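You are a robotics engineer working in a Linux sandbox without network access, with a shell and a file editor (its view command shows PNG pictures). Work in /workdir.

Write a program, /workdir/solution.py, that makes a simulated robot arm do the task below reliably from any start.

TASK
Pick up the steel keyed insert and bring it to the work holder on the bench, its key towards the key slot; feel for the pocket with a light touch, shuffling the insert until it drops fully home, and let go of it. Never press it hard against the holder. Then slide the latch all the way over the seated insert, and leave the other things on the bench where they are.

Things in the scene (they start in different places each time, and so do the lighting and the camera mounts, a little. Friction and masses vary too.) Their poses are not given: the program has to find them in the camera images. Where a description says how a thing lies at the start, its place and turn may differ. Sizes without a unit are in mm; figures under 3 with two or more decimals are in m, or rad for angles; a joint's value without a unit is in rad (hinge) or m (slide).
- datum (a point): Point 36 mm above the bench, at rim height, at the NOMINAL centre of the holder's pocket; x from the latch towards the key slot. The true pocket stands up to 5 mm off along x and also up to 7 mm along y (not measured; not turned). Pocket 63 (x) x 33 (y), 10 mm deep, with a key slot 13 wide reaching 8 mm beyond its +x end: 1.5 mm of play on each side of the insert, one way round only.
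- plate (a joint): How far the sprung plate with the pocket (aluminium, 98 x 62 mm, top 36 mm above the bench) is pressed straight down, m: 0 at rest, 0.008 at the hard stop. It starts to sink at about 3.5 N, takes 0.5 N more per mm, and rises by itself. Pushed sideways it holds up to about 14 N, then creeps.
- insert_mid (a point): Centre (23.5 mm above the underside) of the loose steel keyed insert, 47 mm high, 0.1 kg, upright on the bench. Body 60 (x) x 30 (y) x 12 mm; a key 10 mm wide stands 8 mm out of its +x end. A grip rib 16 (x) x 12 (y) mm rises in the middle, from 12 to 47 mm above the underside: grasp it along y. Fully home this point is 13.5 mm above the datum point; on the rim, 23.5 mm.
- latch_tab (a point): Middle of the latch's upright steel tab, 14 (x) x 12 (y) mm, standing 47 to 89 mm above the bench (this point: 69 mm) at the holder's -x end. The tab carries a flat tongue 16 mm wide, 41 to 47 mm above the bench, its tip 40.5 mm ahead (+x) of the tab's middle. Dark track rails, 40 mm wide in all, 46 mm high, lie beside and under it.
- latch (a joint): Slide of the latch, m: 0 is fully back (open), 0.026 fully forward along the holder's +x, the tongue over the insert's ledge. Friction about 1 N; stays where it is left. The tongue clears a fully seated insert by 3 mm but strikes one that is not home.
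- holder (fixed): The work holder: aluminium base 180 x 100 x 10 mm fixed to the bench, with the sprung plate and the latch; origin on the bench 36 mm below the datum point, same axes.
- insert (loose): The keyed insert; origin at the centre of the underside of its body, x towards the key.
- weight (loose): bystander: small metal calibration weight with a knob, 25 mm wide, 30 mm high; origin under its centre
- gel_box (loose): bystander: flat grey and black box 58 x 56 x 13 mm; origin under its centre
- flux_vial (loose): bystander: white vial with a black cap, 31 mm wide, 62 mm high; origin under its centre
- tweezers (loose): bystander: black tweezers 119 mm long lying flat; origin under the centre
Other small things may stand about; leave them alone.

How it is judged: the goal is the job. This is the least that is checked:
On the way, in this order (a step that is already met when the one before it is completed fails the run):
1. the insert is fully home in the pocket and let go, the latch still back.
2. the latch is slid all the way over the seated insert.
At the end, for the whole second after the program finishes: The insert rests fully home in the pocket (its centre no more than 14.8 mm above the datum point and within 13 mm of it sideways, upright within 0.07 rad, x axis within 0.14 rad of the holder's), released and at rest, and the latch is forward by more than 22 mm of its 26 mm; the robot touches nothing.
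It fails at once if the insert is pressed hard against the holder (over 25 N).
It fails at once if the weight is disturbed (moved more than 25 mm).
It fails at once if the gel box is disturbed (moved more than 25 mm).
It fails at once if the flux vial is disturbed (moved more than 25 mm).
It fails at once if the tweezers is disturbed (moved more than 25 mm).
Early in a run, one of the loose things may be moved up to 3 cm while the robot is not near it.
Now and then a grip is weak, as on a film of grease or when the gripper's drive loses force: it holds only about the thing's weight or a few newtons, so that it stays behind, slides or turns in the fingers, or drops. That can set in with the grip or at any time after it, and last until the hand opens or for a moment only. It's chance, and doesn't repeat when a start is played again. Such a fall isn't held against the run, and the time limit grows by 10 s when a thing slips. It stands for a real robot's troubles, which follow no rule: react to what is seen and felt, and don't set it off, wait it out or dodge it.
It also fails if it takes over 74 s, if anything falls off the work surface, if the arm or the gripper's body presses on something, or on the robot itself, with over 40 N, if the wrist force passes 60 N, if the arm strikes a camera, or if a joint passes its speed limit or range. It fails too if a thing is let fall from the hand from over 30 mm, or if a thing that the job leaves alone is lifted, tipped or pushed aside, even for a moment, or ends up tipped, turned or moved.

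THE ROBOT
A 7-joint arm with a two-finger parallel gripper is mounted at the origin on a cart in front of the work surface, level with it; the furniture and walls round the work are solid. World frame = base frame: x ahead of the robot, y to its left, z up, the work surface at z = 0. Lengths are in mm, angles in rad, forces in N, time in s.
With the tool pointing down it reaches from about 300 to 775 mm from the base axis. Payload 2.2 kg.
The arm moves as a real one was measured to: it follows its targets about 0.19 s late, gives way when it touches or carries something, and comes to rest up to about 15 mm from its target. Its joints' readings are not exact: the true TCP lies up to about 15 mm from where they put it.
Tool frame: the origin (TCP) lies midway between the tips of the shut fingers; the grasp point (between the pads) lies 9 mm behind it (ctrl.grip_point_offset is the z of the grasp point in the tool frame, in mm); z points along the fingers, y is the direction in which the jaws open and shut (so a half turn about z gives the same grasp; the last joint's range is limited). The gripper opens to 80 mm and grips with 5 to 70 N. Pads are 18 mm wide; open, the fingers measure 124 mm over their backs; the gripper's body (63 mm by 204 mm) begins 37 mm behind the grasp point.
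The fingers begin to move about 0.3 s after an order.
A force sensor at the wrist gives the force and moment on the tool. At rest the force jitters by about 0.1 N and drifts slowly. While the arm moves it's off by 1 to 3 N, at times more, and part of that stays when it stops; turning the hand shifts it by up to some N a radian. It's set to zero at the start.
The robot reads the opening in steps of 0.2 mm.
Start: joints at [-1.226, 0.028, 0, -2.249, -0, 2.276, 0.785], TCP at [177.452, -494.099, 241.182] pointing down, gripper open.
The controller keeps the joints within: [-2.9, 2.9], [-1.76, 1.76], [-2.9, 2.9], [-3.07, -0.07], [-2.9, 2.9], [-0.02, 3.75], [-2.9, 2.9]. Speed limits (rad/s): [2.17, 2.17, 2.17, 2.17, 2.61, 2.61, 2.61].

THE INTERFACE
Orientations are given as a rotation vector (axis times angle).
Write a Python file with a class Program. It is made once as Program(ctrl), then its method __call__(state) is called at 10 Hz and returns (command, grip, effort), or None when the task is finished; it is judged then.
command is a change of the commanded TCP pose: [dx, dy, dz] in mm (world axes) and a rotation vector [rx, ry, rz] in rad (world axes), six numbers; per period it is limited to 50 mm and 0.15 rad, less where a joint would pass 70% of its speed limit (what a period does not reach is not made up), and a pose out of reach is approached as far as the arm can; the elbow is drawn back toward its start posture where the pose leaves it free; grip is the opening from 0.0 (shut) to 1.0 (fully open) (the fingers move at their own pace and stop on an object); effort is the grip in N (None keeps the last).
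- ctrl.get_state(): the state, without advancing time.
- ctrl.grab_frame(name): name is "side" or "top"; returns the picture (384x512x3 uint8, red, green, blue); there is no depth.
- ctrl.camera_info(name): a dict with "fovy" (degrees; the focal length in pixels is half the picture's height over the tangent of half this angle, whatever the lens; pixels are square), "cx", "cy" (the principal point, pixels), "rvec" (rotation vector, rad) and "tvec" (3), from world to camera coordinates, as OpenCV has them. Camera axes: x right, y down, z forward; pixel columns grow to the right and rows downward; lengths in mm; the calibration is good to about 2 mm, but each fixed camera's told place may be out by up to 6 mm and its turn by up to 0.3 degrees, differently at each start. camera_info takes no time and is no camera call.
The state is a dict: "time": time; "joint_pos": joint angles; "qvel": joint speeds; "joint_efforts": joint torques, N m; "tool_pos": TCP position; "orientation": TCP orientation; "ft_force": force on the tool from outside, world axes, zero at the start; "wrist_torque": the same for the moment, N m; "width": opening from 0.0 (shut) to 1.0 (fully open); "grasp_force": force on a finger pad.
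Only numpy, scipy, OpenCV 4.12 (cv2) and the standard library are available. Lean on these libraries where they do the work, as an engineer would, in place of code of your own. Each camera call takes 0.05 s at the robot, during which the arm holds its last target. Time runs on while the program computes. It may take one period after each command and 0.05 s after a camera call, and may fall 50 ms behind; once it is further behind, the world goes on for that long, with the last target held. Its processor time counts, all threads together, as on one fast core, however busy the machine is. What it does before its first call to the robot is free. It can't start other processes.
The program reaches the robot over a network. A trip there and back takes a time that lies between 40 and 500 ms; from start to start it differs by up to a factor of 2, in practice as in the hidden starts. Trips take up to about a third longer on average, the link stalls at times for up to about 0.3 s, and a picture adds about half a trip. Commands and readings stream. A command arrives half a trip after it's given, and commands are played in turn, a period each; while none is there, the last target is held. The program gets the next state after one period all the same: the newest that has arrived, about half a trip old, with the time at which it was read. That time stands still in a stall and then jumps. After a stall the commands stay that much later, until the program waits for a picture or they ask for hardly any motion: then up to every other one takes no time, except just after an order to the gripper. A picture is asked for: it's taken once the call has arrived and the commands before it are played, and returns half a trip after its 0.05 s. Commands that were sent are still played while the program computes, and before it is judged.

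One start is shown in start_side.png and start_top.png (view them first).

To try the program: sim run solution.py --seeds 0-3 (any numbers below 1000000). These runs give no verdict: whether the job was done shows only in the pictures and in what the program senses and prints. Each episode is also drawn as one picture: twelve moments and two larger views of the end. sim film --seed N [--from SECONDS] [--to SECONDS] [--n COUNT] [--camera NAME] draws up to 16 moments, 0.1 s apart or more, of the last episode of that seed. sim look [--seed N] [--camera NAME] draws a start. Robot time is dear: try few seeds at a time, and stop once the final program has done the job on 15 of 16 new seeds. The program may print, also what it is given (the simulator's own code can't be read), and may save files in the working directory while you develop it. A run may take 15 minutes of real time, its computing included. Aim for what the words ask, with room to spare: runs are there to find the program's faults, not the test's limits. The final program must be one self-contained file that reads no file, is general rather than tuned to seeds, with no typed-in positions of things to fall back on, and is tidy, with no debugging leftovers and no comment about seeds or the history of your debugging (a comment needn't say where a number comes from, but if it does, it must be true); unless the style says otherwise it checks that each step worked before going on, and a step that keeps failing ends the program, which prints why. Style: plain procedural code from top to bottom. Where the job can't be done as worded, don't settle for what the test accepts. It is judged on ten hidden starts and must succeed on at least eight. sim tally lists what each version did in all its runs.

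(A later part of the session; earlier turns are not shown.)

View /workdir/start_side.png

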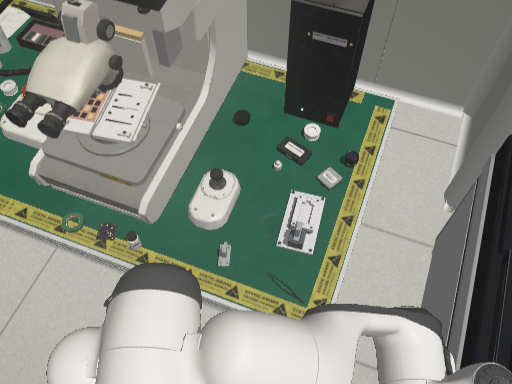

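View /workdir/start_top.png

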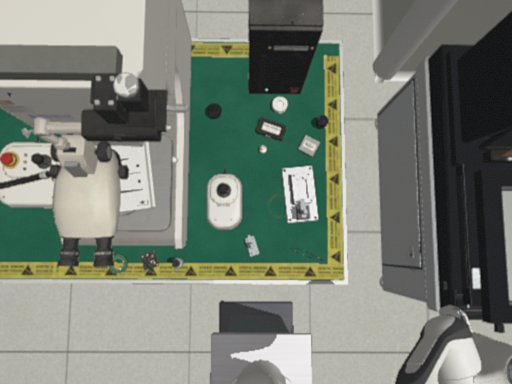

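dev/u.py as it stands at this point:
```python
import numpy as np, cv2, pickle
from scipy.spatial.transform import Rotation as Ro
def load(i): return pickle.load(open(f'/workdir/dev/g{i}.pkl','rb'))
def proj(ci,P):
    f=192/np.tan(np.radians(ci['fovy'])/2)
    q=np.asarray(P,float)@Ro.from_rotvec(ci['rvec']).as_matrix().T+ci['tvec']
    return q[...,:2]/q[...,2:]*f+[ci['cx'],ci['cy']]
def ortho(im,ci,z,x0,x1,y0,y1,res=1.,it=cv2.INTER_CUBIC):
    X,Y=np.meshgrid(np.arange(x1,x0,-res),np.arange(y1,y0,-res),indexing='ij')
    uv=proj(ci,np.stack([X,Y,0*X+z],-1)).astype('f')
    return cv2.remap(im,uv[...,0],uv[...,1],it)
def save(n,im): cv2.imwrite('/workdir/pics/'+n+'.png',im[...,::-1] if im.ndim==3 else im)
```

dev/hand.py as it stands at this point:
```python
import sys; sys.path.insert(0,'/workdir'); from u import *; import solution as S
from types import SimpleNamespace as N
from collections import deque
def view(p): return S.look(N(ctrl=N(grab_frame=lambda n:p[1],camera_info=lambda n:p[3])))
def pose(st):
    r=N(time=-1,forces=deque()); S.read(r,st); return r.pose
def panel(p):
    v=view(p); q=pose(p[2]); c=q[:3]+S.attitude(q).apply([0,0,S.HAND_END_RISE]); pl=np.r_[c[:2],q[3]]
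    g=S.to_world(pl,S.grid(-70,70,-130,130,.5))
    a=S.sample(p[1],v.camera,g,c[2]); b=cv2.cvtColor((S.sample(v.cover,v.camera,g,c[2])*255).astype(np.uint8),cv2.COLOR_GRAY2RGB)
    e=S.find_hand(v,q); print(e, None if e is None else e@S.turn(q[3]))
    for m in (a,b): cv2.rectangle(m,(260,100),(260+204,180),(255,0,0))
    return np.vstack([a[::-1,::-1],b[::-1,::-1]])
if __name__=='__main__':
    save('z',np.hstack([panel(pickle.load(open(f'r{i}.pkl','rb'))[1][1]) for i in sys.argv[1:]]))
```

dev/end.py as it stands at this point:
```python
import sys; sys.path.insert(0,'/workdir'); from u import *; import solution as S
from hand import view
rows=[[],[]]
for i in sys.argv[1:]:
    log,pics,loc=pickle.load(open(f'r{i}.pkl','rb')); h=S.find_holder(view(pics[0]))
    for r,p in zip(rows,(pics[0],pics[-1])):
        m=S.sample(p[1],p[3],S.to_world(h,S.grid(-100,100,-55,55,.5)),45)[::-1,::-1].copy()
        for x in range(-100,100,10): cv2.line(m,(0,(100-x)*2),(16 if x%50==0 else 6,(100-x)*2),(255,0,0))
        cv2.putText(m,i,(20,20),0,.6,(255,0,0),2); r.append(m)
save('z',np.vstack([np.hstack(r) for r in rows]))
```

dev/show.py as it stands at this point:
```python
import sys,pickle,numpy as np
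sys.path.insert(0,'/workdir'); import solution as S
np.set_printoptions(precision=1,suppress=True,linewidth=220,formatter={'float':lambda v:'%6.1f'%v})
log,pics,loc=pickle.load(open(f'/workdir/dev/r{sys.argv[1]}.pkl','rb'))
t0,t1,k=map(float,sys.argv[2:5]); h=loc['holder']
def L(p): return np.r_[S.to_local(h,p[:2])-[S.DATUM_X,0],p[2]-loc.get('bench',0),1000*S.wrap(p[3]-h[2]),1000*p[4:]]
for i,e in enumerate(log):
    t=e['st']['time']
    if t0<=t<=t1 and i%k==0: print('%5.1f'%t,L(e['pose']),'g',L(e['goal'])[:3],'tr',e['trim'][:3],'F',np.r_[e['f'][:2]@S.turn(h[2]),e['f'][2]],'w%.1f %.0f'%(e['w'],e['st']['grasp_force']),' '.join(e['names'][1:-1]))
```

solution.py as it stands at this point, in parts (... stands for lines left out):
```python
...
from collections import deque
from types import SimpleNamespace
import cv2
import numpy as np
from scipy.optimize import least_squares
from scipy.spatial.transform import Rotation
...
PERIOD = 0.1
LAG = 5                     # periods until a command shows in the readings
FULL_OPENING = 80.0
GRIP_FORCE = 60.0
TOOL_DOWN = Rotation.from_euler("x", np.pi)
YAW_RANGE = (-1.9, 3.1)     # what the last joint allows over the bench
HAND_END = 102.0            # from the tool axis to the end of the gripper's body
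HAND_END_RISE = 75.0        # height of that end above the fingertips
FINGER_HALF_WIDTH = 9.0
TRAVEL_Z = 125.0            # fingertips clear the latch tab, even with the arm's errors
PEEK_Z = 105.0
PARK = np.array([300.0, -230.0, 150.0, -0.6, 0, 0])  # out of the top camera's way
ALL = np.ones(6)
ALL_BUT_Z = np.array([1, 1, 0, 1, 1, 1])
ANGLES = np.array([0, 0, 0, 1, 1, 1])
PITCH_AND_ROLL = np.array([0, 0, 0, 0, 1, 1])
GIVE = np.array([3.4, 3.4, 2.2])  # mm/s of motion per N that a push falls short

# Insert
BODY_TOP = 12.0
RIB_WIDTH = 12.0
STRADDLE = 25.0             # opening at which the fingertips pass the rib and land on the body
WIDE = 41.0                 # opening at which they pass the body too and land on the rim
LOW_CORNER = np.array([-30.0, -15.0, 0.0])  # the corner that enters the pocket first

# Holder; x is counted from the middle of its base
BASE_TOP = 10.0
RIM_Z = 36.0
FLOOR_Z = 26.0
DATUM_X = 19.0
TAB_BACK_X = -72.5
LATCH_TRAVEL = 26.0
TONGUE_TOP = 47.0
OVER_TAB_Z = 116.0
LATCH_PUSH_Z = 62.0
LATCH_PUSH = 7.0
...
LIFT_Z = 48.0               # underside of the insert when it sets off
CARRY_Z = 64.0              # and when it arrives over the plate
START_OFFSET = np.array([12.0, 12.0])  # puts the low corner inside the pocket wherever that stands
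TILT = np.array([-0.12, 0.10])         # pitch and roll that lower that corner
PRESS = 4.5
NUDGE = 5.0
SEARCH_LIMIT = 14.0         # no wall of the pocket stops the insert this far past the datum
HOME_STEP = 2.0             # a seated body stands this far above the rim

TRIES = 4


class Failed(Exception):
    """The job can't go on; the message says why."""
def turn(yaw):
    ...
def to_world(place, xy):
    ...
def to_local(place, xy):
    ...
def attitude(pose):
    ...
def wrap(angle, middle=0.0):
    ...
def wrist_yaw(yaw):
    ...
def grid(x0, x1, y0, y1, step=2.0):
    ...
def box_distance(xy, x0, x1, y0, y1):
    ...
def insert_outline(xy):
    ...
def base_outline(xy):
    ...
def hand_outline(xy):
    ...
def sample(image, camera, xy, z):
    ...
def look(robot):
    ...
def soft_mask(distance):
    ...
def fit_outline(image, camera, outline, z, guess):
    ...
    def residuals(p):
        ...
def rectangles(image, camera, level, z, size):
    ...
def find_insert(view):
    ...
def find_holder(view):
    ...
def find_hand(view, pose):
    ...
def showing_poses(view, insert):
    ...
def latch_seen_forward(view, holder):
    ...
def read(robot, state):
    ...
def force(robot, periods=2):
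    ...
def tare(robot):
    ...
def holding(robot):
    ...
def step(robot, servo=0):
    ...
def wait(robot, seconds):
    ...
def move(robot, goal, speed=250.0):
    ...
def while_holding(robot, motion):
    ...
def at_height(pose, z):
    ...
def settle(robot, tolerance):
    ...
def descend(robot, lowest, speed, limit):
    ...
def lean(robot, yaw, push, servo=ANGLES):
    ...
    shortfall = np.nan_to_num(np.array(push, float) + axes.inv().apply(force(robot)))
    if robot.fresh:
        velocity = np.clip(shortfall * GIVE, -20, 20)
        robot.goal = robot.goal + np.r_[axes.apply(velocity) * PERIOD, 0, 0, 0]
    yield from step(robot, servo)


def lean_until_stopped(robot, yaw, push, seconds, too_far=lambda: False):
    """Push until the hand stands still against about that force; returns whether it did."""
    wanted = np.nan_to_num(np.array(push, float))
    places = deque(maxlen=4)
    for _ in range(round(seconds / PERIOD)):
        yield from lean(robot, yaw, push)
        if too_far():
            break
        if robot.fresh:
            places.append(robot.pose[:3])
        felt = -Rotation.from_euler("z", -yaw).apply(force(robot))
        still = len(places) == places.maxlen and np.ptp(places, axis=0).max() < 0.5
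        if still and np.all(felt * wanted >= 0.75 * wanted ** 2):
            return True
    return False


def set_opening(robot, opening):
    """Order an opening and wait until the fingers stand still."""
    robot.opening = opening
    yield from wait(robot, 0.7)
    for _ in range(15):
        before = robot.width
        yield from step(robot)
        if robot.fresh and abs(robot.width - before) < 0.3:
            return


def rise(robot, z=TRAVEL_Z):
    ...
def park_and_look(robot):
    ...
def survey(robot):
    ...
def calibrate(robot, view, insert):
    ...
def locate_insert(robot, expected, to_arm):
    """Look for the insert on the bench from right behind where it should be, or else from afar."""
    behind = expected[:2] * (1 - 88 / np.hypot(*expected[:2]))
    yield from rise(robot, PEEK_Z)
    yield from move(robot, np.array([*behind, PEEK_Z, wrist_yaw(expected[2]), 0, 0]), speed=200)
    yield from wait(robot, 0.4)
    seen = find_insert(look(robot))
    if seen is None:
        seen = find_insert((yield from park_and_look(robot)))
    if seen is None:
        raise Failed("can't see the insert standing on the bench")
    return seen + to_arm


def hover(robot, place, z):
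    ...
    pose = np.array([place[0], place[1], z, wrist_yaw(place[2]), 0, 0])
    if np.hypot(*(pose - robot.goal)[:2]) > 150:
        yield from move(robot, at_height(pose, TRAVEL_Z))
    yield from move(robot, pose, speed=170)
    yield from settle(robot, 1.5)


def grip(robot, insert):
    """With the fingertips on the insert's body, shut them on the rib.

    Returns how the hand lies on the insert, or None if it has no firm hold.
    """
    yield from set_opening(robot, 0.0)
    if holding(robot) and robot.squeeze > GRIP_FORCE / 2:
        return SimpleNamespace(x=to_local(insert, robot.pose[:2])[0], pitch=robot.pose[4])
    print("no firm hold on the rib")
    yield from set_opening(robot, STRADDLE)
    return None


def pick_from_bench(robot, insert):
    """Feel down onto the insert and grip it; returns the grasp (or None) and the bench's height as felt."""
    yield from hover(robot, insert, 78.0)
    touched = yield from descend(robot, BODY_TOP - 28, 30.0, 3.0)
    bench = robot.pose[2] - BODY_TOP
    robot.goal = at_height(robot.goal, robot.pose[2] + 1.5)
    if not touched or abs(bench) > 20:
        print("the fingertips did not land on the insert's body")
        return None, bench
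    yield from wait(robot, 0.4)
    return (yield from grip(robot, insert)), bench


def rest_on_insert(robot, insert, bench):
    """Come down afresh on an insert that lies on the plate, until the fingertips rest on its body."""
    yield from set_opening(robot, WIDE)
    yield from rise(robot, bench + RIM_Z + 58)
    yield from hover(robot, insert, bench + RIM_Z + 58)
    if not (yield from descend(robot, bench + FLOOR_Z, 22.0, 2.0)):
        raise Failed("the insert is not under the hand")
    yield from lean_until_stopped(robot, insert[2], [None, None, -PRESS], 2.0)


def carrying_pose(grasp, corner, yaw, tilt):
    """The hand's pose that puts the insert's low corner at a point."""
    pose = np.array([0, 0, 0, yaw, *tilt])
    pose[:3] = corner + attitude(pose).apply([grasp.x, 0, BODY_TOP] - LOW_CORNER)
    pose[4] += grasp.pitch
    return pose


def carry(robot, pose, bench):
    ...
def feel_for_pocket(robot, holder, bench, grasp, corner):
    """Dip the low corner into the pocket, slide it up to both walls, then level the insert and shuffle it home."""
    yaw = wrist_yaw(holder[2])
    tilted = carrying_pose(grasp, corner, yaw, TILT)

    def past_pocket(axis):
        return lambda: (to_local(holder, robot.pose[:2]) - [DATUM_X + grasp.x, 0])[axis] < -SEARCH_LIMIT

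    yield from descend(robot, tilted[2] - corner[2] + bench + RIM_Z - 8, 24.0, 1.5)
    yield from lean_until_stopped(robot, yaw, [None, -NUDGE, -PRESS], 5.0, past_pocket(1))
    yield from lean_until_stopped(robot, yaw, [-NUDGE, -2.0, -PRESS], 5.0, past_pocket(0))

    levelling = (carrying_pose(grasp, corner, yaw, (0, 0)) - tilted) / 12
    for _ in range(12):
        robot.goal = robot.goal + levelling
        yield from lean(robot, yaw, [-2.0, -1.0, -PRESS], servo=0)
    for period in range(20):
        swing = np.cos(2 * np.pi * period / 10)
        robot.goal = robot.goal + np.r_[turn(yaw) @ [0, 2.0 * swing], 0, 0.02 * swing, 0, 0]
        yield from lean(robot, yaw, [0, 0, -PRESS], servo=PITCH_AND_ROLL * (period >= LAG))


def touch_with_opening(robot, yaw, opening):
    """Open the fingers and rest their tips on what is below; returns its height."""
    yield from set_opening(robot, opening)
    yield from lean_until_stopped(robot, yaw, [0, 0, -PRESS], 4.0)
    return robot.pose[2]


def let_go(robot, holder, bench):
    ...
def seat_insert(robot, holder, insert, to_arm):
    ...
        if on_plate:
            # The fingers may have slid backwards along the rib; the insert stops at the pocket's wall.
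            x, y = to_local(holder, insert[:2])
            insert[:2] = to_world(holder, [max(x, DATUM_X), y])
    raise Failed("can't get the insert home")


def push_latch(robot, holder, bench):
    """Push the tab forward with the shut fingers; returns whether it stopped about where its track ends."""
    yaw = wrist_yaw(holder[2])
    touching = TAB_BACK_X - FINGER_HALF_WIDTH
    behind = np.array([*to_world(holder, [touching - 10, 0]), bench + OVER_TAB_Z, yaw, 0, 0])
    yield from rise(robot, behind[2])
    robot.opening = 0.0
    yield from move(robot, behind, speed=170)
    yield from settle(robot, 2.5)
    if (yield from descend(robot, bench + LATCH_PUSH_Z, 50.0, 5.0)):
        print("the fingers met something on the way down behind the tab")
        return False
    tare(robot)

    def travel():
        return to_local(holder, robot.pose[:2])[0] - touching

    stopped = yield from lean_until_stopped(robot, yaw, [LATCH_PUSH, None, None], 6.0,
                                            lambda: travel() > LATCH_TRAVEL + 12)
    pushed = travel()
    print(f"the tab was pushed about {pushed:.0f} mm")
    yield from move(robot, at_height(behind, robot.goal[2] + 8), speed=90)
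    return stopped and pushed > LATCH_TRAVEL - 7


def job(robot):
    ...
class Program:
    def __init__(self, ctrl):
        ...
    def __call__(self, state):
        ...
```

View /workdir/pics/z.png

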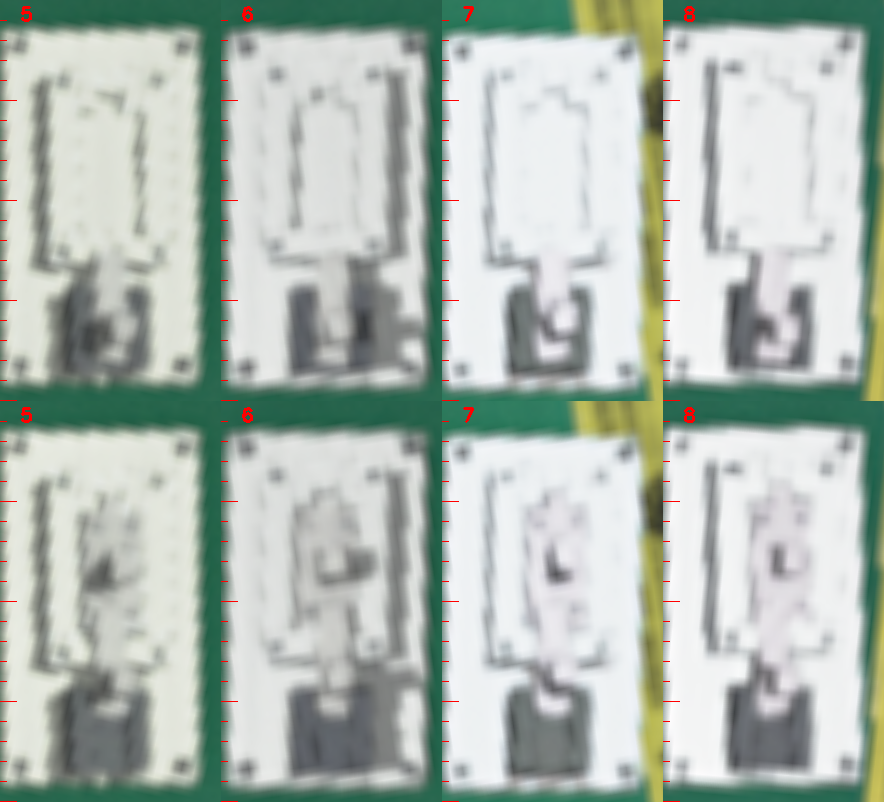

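```bash
cd /workdir; python3 - <<'E'
s=open('solution.py').read()
def rep(a,b):
    global s
    assert s.count(a)==1,a
    s=s.replace(a,b)
def between(a,b,new):
    global s
    s=s[:s.index(a)]+new+s[s.index(b):]
between('def lean_until_stopped','def set_opening','''def lean_until_stopped(robot, yaw, push, axis, seconds, too_far=lambda: False):
    """Push until the hand stands still against about that force on the given axis; returns whether it did."""
    places = deque(maxlen=4)
    for _ in range(round(seconds / PERIOD)):
        yield from lean(robot, yaw, push)
        if too_far():
            break
        if robot.fresh:
            places.append(robot.pose[:3])
        felt = -Rotation.from_euler("z", -yaw).apply(force(robot))[axis]
        if len(places) == places.maxlen and np.ptp(places, axis=0).max() < 0.5 and felt / push[axis] > 0.8:
            return True
    return False


''')
between('def grip(','def pick_from_bench','''def grip(robot, insert):
    """With the fingertips on the insert's body, ease off and shut them on the rib.

    Returns how the hand lies on the insert, or None if it gets no firm hold.
    """
    robot.goal = at_height(robot.goal, robot.pose[2] + 1.5)
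    yield from wait(robot, 0.4)
    for _ in range(TRIES):
        yield from set_opening(robot, 0.0)
        on_rib = holding(robot)
        if on_rib and robot.squeeze > GRIP_FORCE / 2:
            return SimpleNamespace(x=to_local(insert, robot.pose[:2])[0], pitch=robot.pose[4])
        print("the grip is weak" if on_rib else "the fingers missed the rib")
        yield from set_opening(robot, STRADDLE + 7)
        if not on_rib:
            break
    return None


''')
rep('''    robot.goal = at_height(robot.goal, robot.pose[2] + 1.5)
    if not touched or abs(bench) > 20:
        print("the fingertips did not land on the insert's body")
        return None, bench
    yield from wait(robot, 0.4)
''','''    if not touched or abs(bench) > 20:
        print("the fingertips did not land on the insert's body")
        robot.goal = at_height(robot.goal, robot.pose[2])
        return None, bench
''')
between('def rest_on_insert','def carrying_pose','''def rest_on_insert(robot, insert, bench):
    """Come down afresh on an insert that lies on the plate; returns the height at which the fingertips rest."""
    clear = bench + RIM_Z + INSERT_HEIGHT + 10
    yield from rise(robot, clear)
    yield from hover(robot, insert, clear)
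    if not (yield from descend(robot, bench + FLOOR_Z, 24.0, 2.0)):
        raise Failed("the insert is not under the hand")
    yield from lean_until_stopped(robot, insert[2], [None, None, -PRESS], Z, 2.0)
    return robot.pose[2]


''')
rep('[None, -NUDGE, -PRESS], 5.0, past_pocket(1))','[None, -NUDGE, -PRESS], Y, 5.0, past_pocket(Y))')
rep('[-NUDGE, -2.0, -PRESS], 5.0, past_pocket(0))','[-NUDGE, -2.0, -PRESS], X, 5.0, past_pocket(X))')
rep('[LATCH_PUSH, None, None], 6.0','[LATCH_PUSH, None, None], X, 6.0')
rep('ALL = np.ones(6)','X, Y, Z = range(3)\nALL = np.ones(6)')
rep('RIB_WIDTH = 12.0','INSERT_HEIGHT = 47.0\nRIB_WIDTH = 12.0')
rep('WIDE = 41.0','WIDE = 44.0')
rep('1 - 88 / np','1 - 100 / np')
rep("HOME_STEP = 2.0             # a seated body stands this far above the rim","HOME_STEP = 5.0             # the body stands 2 above the rim when home, at least 7 with an edge left on the rim")
between('def touch_with_opening','def push_latch','''def let_go(robot, holder):
    """Ease off, release the insert and rest the open fingertips on the rim beside it; returns the rim's height."""
    robot.goal = at_height(robot.goal, robot.pose[2] + 2.0)
    yield from wait(robot, 0.2)
    yield from set_opening(robot, WIDE)
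    robot.goal = at_height(robot.goal, robot.pose[2] - 6.0)
    yield from lean_until_stopped(robot, holder[2], [None, None, -PRESS], Z, 4.0)
    return robot.pose[2]


def is_home(body, rim):
    print(f"the insert's body stands {body - rim:.1f} mm above the rim")
    return -HOME_STEP < body - rim < HOME_STEP


def last_held_place(robot, grasp):
    return np.r_[to_world(robot.pose[[0, 1, 3]], [-grasp.x, 0]), robot.pose[3]]


def seat_insert(robot, holder, insert, to_arm):
    """Get the insert home, taking it up again wherever a try leaves it; returns the bench's height."""
    on_plate, rim = False, None
    for _ in range(TRIES + 1):
        if on_plate:
            body = yield from rest_on_insert(robot, insert, bench)
            if rim is not None and is_home(body, rim):
                return bench
            grasp = yield from grip(robot, insert)
        else:
            insert = yield from locate_insert(robot, insert, to_arm)
            grasp, bench = yield from pick_from_bench(robot, insert)
        if grasp is None:
            continue

        corner = np.r_[to_world(holder, [DATUM_X, 0] + START_OFFSET + LOW_CORNER[:2]), bench + CARRY_Z]
        above = carrying_pose(grasp, corner, wrist_yaw(holder[2]), TILT)
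        if not (yield from while_holding(robot, carry(robot, above, bench))):
            print("the insert slipped out of the fingers on the way")
            insert, rim = last_held_place(robot, grasp), None
            on_plate = on_plate or np.hypot(*(robot.pose - above)[:2]) < 20
            continue

        held = yield from while_holding(robot, feel_for_pocket(robot, holder, bench, grasp, corner))
        insert, body = last_held_place(robot, grasp), robot.pose[2]
        on_plate, rim = True, None
        if held:
            rim = yield from let_go(robot, holder)
            if is_home(body, rim):
                return bench
        else:
            print("the insert slipped out of the fingers over the plate")
        # Weak fingers slide backwards along the rib, while the insert stops at the pocket's wall.
        x, y = to_local(holder, insert[:2])
        insert[:2] = to_world(holder, [max(x, DATUM_X), y])
    raise Failed("can't get the insert home")


''')
open('solution.py','w').write(s)
E
cat > dev/marg.py <<'E'
import sys; sys.path.insert(0,'/workdir'); from u import *; import solution as S
from hand import view,pose
mt=cv2.minMaxLoc; last=[0]
def m(a): r=mt(a); last[0]=r[1]; return r
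cv2.minMaxLoc=m
L=[]
for i in sys.argv[1:]:
    log,pics,loc=pickle.load(open(f'r{i}.pkl','rb')); v0=view(pics[0]); h=S.find_holder(v0)
    def ratio(v):
        t=S.sample(v.blue,v.camera,S.to_world(h,S.grid(-79,-61,-3,3)),47); b=S.sample(v.blue,v.camera,S.to_world(h,S.grid(-80,80,-44,44)),10)
        return round(float(t.mean(1).max()/np.percentile(b,75)),2)
    def mis(v): return [round(float(x),2) for x in sorted(S.fit_outline(v.cover,v.camera,S.insert_outline,12,g)[1] for l in (.5,.7) for g in S.rectangles(v.cover,v.camera,l,12,(66,30)))[:3]]
    S.find_hand(view(pics[1]),pose(pics[1][2]))
    print(i,'latch',ratio(v0),ratio(view(pics[-1])),'hand %.2f'%last[0],'holder %.2f'%S.fit_outline(v0.blue,v0.camera,S.base_outline,10,h)[1],'insert',[mis(view(p)) for p in pics[:-1]])
    I=S.find_insert(v0); L.append(ortho(pics[2][1],pics[2][3],12,I[0]-130,I[0]+90,I[1]-90,I[1]+90,.8)[:275,:225])
save('z2',np.hstack(L))
E
python3 dev/mk.py; sim run dev/w.py --seeds 5-8; cd dev; python3 end.py 9 10 11 12; python3 marg.py 5 6 7 8 9 10 11 12
```

View /workdir/pics/z.png

View /workdir/pics/z2.png

```text
seed 5: ran (39.4 s, 0.06 s of it while the program computed)
  peaks (forces smoothed over 0.04 s; joint_speed as a share of its limit): {'wrist_N': 10.8, 'joint_speed': 0.3}
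  printed:
    the insert's body stands 0.7 mm above the rim
    the tab was pushed about 29 mm
    done: the insert is home and latched
    log 11 {'holder': array([ 574.26, -134.55,   -0.  ]), 'insert': array([ 588.75, -143.46,    0.  ]), 'to_arm': array([ 2.76, -1.18,  0.  ]), 'bench': np.float64(3.940225980527064), 'grasp': namespace(x=np.float64(3.4644526308259134), pitch=np.float64(-0.012037582458812146))}
seed 6: ran (40.0 s, 0.17 s of it while the program computed)
  peaks (forces smoothed over 0.04 s; joint_speed as a share of its limit): {'wrist_N': 8.3, 'joint_speed': 0.27}
  printed:
    the insert's body stands 0.3 mm above the rim
    the tab was pushed about 27 mm
    done: the insert is home and latched
    log 9 {'holder': array([ 507.6 , -132.1 ,   -0.03]), 'insert': array([ 523.06, -137.17,   -0.02]), 'to_arm': array([1.83, 1.29, 0.  ]), 'bench': np.float64(5.300485974169945), 'grasp': namespace(x=np.float64(2.6853350621621273), pitch=np.float64(-0.004753696249302886))}
seed 7: ran (39.54 s, 0.06 s of it while the program computed)
  peaks (forces smoothed over 0.04 s; joint_speed as a share of its limit): {'wrist_N': 9.68, 'joint_speed': 0.26}
  printed:
    the insert's body stands 0.4 mm above the rim
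    the tab was pushed about 28 mm
    done: the insert is home and latched
    log 10 {'holder': array([ 579.48, -115.56,   -0.12]), 'insert': array([ 590.17, -115.63,   -0.12]), 'to_arm': array([ 0.41, -1.35,  0.  ]), 'bench': np.float64(4.141304452780961), 'grasp': namespace(x=np.float64(2.1983535054009287), pitch=np.float64(-0.005147356655440971))}
seed 8: ran (38.31 s, 0.13 s of it while the program computed)
  peaks (forces smoothed over 0.04 s; joint_speed as a share of its limit): {'wrist_N': 9.42, 'joint_speed': 0.34}
  printed:
    the insert's body stands 0.3 mm above the rim
    the tab was pushed about 27 mm
    done: the insert is home and latched
    log 12 {'holder': array([494.27, -67.64,   0.12]), 'insert': array([511.52, -70.6 ,   0.13]), 'to_arm': array([4.47, 2.24, 0.  ]), 'bench': np.float64(4.212499207634693), 'grasp': namespace(x=np.float64(2.666493386253013), pitch=np.float64(-0.004479146915508325))}
seed 5 drawn, picture: /workdir/pics/film_22_5.png
seed 6 drawn, picture: /workdir/pics/film_22_6.png
seed 7 drawn, picture: /workdir/pics/film_22_7.png
seed 8 drawn, picture: /workdir/pics/film_22_8.png
4 run
5 latch 0.79 0.52 hand 0.97 holder 0.15 insert [[0.07, 0.07, 0.19], [0.07, 0.07, 0.2], [0.07, 0.07, 0.2]]
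6 latch 0.88 0.5 hand 0.97 holder 0.14 insert [[0.07, 0.07, 0.21], [0.09, 0.09, 0.21], [0.09, 0.09, 0.21]]
7 latch 0.97 0.52 hand 0.97 holder 0.13 insert [[0.07, 0.07, 0.2], [0.07, 0.07, 0.21], [0.07, 0.07, 0.21]]
8 latch 0.93 0.48 hand 0.98 holder 0.11 insert [[0.06, 0.06, 0.2], [0.08, 0.08, 0.19], [0.08, 0.08, 0.19], [], [0.08, 0.08, 0.19], [], [0.06, 0.06, 0.21]]
9 latch 0.83 0.52 hand 0.96 holder 0.15 insert [[0.08, 0.08, 0.2], [0.08, 0.08, 0.19], [0.08, 0.08, 0.19]]
10 latch 0.85 0.5 hand 0.96 holder 0.12 insert [[0.07, 0.07, 0.2], [0.07, 0.07, 0.2], [0.07, 0.07, 0.21]]
11 latch 1.01 0.51 hand 0.96 holder 0.11 insert [[0.07, 0.07, 0.19], [0.07, 0.07, 0.19], [0.12, 0.12, 0.22]]
12 latch 1.01 0.51 hand 0.88 holder 0.11 insert [[0.08, 0.08, 0.2], [0.08, 0.08, 0.2], [0.08, 0.08, 0.2]]
```

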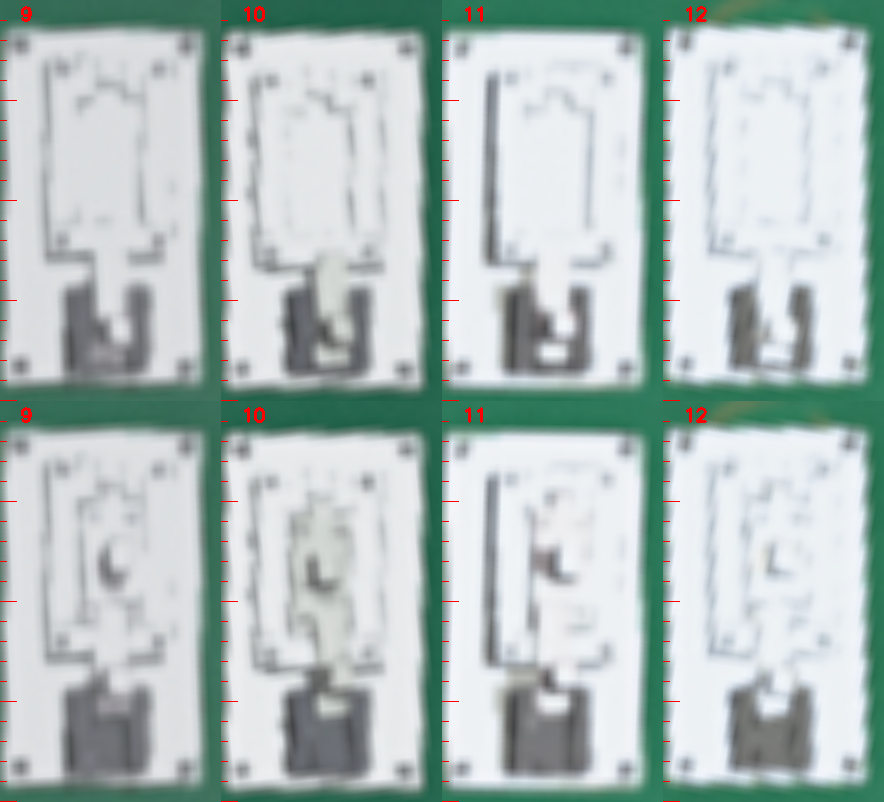

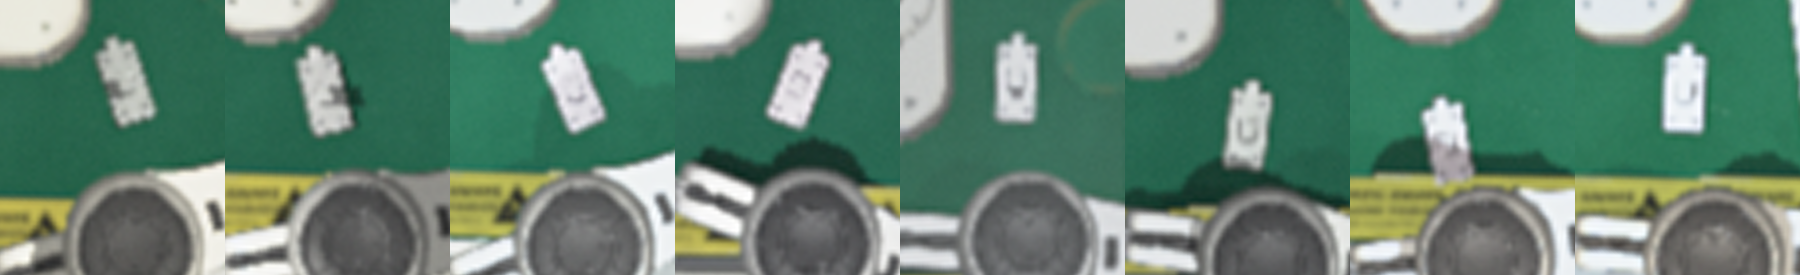

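```bash
cd /workdir; for i in $(seq 100 147); do sim look --seed $i --camera top >/dev/null; done; ls pics | head -5; cd dev; cat > stat.py <<'E'
import sys; sys.path.insert(0,'/workdir'); from u import *; import solution as S
from hand import view
np.set_printoptions(precision=2,suppress=True)
ci=load(2)['top_i']
for i in range(100,148):
    im=cv2.imread(f'/workdir/pics/look_{i}.png')[...,::-1]
    v=view((0,im,0,ci)); h=S.find_holder(v); I=S.find_insert(v)
    if h is None or I is None: print(i,'FAIL',h,I); continue
    tab=S.to_world(h,[-65.5,0]); t=S.to_local(I,tab); d=S.box_distance(t,-25,25,-102,102)-7
    c=S.showing_poses(v,I)[0]
    a=I[:2]; b=S.to_world(h,[31,12]); u=(b-a)/np.linalg.norm(b-a); pd=abs(u[0]*(tab-a)[1]-u[1]*(tab-a)[0])
    print(i,h,I,'tab clearance %.0f path %.0f'%(d,pd),c[:2])
log,pics,loc=pickle.load(open('r8.pkl','rb')); p=pics[3]; v=view(p)
save('z',np.hstack([ortho(p[1],p[3],12,300,560,-80,150,.5),cv2.cvtColor(ortho((v.cover*255).astype(np.uint8),p[3],12,300,560,-80,150,.5),cv2.COLOR_GRAY2RGB)]))
E
mv stat.py layouts.py; python3 layouts.py; python3 show.py 9 21 28 2
```

View /workdir/pics/z.png

```text
film_10_0.png
film_13_0.png
film_13_1.png
film_13_2.png
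film_14_0.png
 21.1 [  -1.6   -5.4   41.7   -2.0 -121.9  100.6] g [ -22.5   -9.5   33.9] tr [   7.9   -0.3    8.1] F [   1.4    2.1    4.2] w11.5 60 seat_insert:540
 21.3 [  -2.7   -5.4   41.8   -0.8 -124.6  100.2] g [ -24.4   -9.5   33.6] tr [   7.9   -0.3    8.1] F [   3.2    2.2    3.9] w11.5 60 seat_insert:540
 21.5 [  -2.8   -5.3   42.6    0.3 -129.9   98.7] g [ -25.2   -9.4   33.3] tr [   7.9   -0.3    8.1] F [   4.3    2.3    3.5] w11.5 60 seat_insert:540
 21.7 [  -2.9   -5.3   42.9    0.9 -133.9   97.5] g [ -25.4   -9.2   32.9] tr [   7.9   -0.3    8.1] F [   5.1    2.3    3.7] w11.5 60 seat_insert:540
 21.9 [  -2.9   -5.3   43.0    0.9 -134.2   97.5] g [ -22.8   -8.2   31.6] tr [   7.9   -0.3    8.1] F [   5.5    2.1    3.5] w11.5 60 seat_insert:540
 22.1 [  -2.9   -5.3   43.0    1.4 -134.2   97.3] g [ -20.2   -7.3   30.2] tr [   7.9   -0.3    8.1] F [   5.2    1.8    3.4] w11.5 60 seat_insert:540
 22.3 [  -2.9   -5.1   42.8   11.8 -131.4   88.5] g [ -18.2   -6.4   28.9] tr [   7.9   -0.3    8.1] F [   4.2    2.1    3.7] w11.5 60 seat_insert:540
 22.5 [  -2.8   -4.7   42.2   13.9 -123.2   69.2] g [ -16.1   -5.8   27.5] tr [   7.9   -0.3    8.1] F [   4.6    1.2    3.4] w11.5 60 seat_insert:540
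 22.7 [  -2.6   -4.5   41.9   14.8 -105.5   50.0] g [ -14.0   -5.8   25.8] tr [   7.9   -0.3    8.1] F [   4.7    0.7    1.3] w11.5 60 seat_insert:540
 22.9 [  -2.4   -4.4   41.3   14.8  -85.7   34.7] g [ -11.9   -5.9   23.5] tr [   7.9   -0.3    8.1] F [   4.2    0.4    2.2] w11.5 60 seat_insert:540
 23.1 [  -2.2   -4.3   40.4   15.0  -62.3   19.3] g [  -9.5   -2.1   22.7] tr [   7.9   -0.3    8.1] F [   2.8    0.1    2.9] w11.5 60 seat_insert:540
 23.3 [  -1.9   -4.1   39.3   18.7  -41.7    6.0] g [  -7.9   -2.4   22.3] tr [   7.9   -0.3    8.1] F [   1.4   -1.1    3.7] w11.5 60 seat_insert:540
 23.5 [  -1.5   -3.1   37.9   36.3  -33.2   -0.3] g [  -7.3   -6.8   22.1] tr [   7.9   -0.3    8.1] F [   0.4   -1.3    4.2] w11.5 60 seat_insert:540
 23.7 [  -1.4   -3.0   37.3   40.1  -29.6   -1.0] g [  -7.2   -9.5   22.0] tr [   7.9   -0.3    8.1] F [  -0.3   -0.0    4.7] w11.5 60 seat_insert:540
 23.9 [  -1.4   -4.4   37.2   23.2  -20.4    0.5] g [  -7.2   -6.7   22.0] tr [   7.9   -0.3    8.1] F [   0.2    2.1    4.2] w11.5 60 seat_insert:540
 24.1 [  -1.1   -4.7   36.9    5.1   -8.8    2.4] g [  -6.9   -1.7   22.0] tr [   7.9   -0.3    8.1] F [   0.2    1.4    4.8] w11.5 60 seat_insert:540
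 24.3 [  -1.1   -4.5   36.7    6.7   -7.2    2.1] g [  -6.9   -1.3   22.1] tr [   7.9   -0.3    8.1] F [  -0.1   -0.3    4.7] w11.5 60 seat_insert:540
 24.5 [  -0.9   -3.5   36.7   23.4   -6.1   -2.5] g [  -7.2   -5.6   22.1] tr [   7.9   -0.3    8.1] F [  -0.4   -1.0    4.5] w11.5 60 seat_insert:540
 24.7 [  -0.6   -2.4   36.7   29.1   -5.8   -3.6] g [  -7.4   -8.3   22.1] tr [   7.9   -0.3    8.1] F [  -0.0   -0.3    4.4] w11.5 60 seat_insert:540
 24.9 [  -0.7   -3.8   36.8   23.0   -6.0   -4.6] g [  -7.3   -6.0   22.2] tr [   7.9   -0.3    8.1] F [   0.6    0.2    4.6] w11.5 60 seat_insert:540
 25.1 [  -0.7   -4.6   36.9    8.2   -5.4   -5.1] g [  -7.3   -6.0   38.9] tr [   7.9   -0.3    8.1] F [   0.4    1.5    4.7] w11.5 60 seat_insert:544 let_go:501 wait:272
 25.3 [  -0.6   -4.6   37.2    8.1   -3.1   -4.5] g [  -7.3   -6.0   38.9] tr [   7.9   -0.3    8.1] F [  -0.9    1.0    4.3] w11.5 60 seat_insert:544 let_go:502 set_opening:349 wait:272
 25.5 [  -0.2   -4.7   40.3    8.0    3.8   -2.9] g [  -7.3   -6.0   38.9] tr [   7.9   -0.3    8.1] F [   0.5    0.6   -0.2] w11.5 60 seat_insert:544 let_go:502 set_opening:349 wait:272
 25.7 [  -0.3   -4.7   40.3    8.0    4.8   -2.7] g [  -7.3   -6.0   38.9] tr [   7.9   -0.3    8.1] F [  -0.0   -0.2    0.9] w14.2 0 seat_insert:544 let_go:502 set_opening:349 wait:272
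 25.9 [   0.3   -5.0   40.7    7.8    3.6   -3.1] g [  -7.3   -6.0   38.9] tr [   7.9   -0.3    8.1] F [   0.1   -0.4    0.9] w32.8 0 seat_insert:544 let_go:502 set_opening:352
 26.1 [   0.3   -5.0   40.7    7.8    3.5   -3.1] g [  -7.3   -6.0   38.9] tr [   7.9   -0.3    8.1] F [   0.0   -0.3    1.1] w43.7 0 seat_insert:544 let_go:502 set_opening:352
 26.3 [   0.3   -5.0   40.7    7.8    3.5   -3.1] g [  -7.3   -6.0   33.9] tr [   7.9   -0.3    8.1] F [  -0.1   -0.2    1.0] w44.0 0 seat_insert:544 let_go:504 lean_until_stopped:335 lean:328
 26.5 [   0.3   -5.0   40.7    7.8    3.5   -3.1] g [  -7.3   -6.0   32.4] tr [   7.9   -0.3    8.1] F [   0.1   -0.3    1.0] w44.0 0 seat_insert:544 let_go:504 lean_until_stopped:335 lean:328
 26.7 [   0.3   -5.0   40.7    7.8    3.5   -3.1] g [  -7.3   -6.0   30.9] tr [   7.9   -0.3    8.1] F [   0.0   -0.4    1.1] w44.0 0 seat_insert:544 let_go:504 lean_until_stopped:335 lean:328
 26.9 [   0.3   -5.0   40.7    7.8    3.5   -3.1] g [  -7.3   -6.0   29.4] tr [   7.9   -0.3    8.1] F [  -0.1   -0.3    1.2] w44.0 0 seat_insert:544 let_go:504 lean_until_stopped:335 lean:328
 27.1 [   0.3   -5.0   40.6    7.8    3.7   -3.0] g [  -7.3   -6.0   27.9] tr [   7.9   -0.3    8.1] F [   0.0   -0.3    1.1] w44.0 0 seat_insert:544 let_go:504 lean_until_stopped:335 lean:328
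 27.3 [  -0.3   -4.9   39.5    7.8    5.7   -2.6] g [  -7.3   -6.0   26.4] tr [   7.9   -0.3    8.1] F [  -0.2   -0.4    1.8] w44.0 0 seat_insert:544 let_go:504 lean_until_stopped:335 lean:328
 27.5 [  -1.0   -4.8   38.1    7.7    8.2   -2.0] g [  -7.3   -6.0   25.0] tr [   7.9   -0.3    8.1] F [  -0.1   -0.2    1.1] w44.0 0 seat_insert:544 let_go:504 lean_until_stopped:335 lean:328
 27.7 [  -1.7   -4.9   36.9    7.1   10.4   -1.5] g [  -7.3   -6.0   23.6] tr [   7.9   -0.3    8.1] F [   0.1    0.1    1.7] w44.0 0 seat_insert:544 let_go:504 lean_until_stopped:335 lean:328
 27.9 [  -1.7   -5.0   36.8    7.1   10.1   -1.6] g [  -7.3   -6.0   22.6] tr [   7.9   -0.3    8.1] F [  -0.5    0.4    2.4] w44.0 1 seat_insert:544 let_go:504 lean_until_stopped:335 lean:328
[ WARN:0@0.334] global loadsave.cpp:275 findDecoder imread_('/workdir/pics/look_100.png'): can't open/read file: check file path/integrity
Traceback (most recent call last):
  File "/workdir/dev/layouts.py", line 6, in <module>
    im=cv2.imread(f'/workdir/pics/look_{i}.png')[...,::-1]
       ~~~~~~~~~~~~~~~~~~~~~~~~~~~~~~~~~~~~~~~~~^^^^^^^^^^
TypeError: 'NoneType' object is not subscriptable
```

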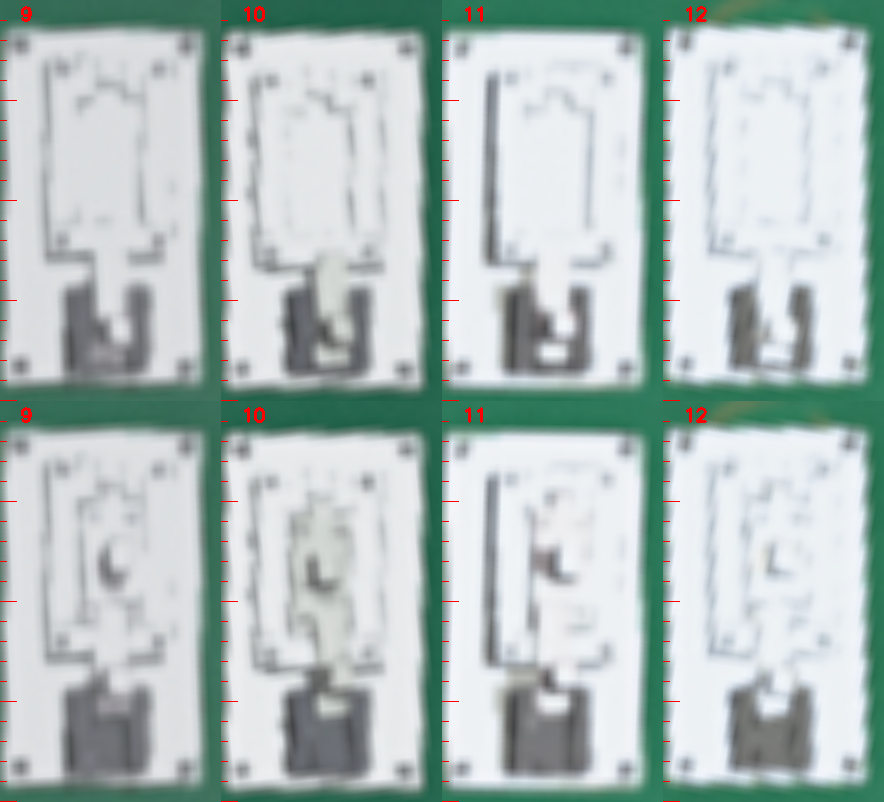

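```bash
cd /workdir; ls pics | grep look | head -3; cd dev; sed -i 's/look_{i}.png/look_{i}_top.png/' layouts.py; python3 layouts.py
```

View /workdir/pics/z.png

```text
look_1.png
look_10.png
look_11.png
[ WARN:0@0.270] global loadsave.cpp:275 findDecoder imread_('/workdir/pics/look_100_top.png'): can't open/read file: check file path/integrity
Traceback (most recent call last):
  File "/workdir/dev/layouts.py", line 6, in <module>
    im=cv2.imread(f'/workdir/pics/look_{i}_top.png')[...,::-1]
       ~~~~~~~~~~~~~~~~~~~~~~~~~~~~~~~~~~~~~~~~~~~~~^^^^^^^^^^
TypeError: 'NoneType' object is not subscriptable
```

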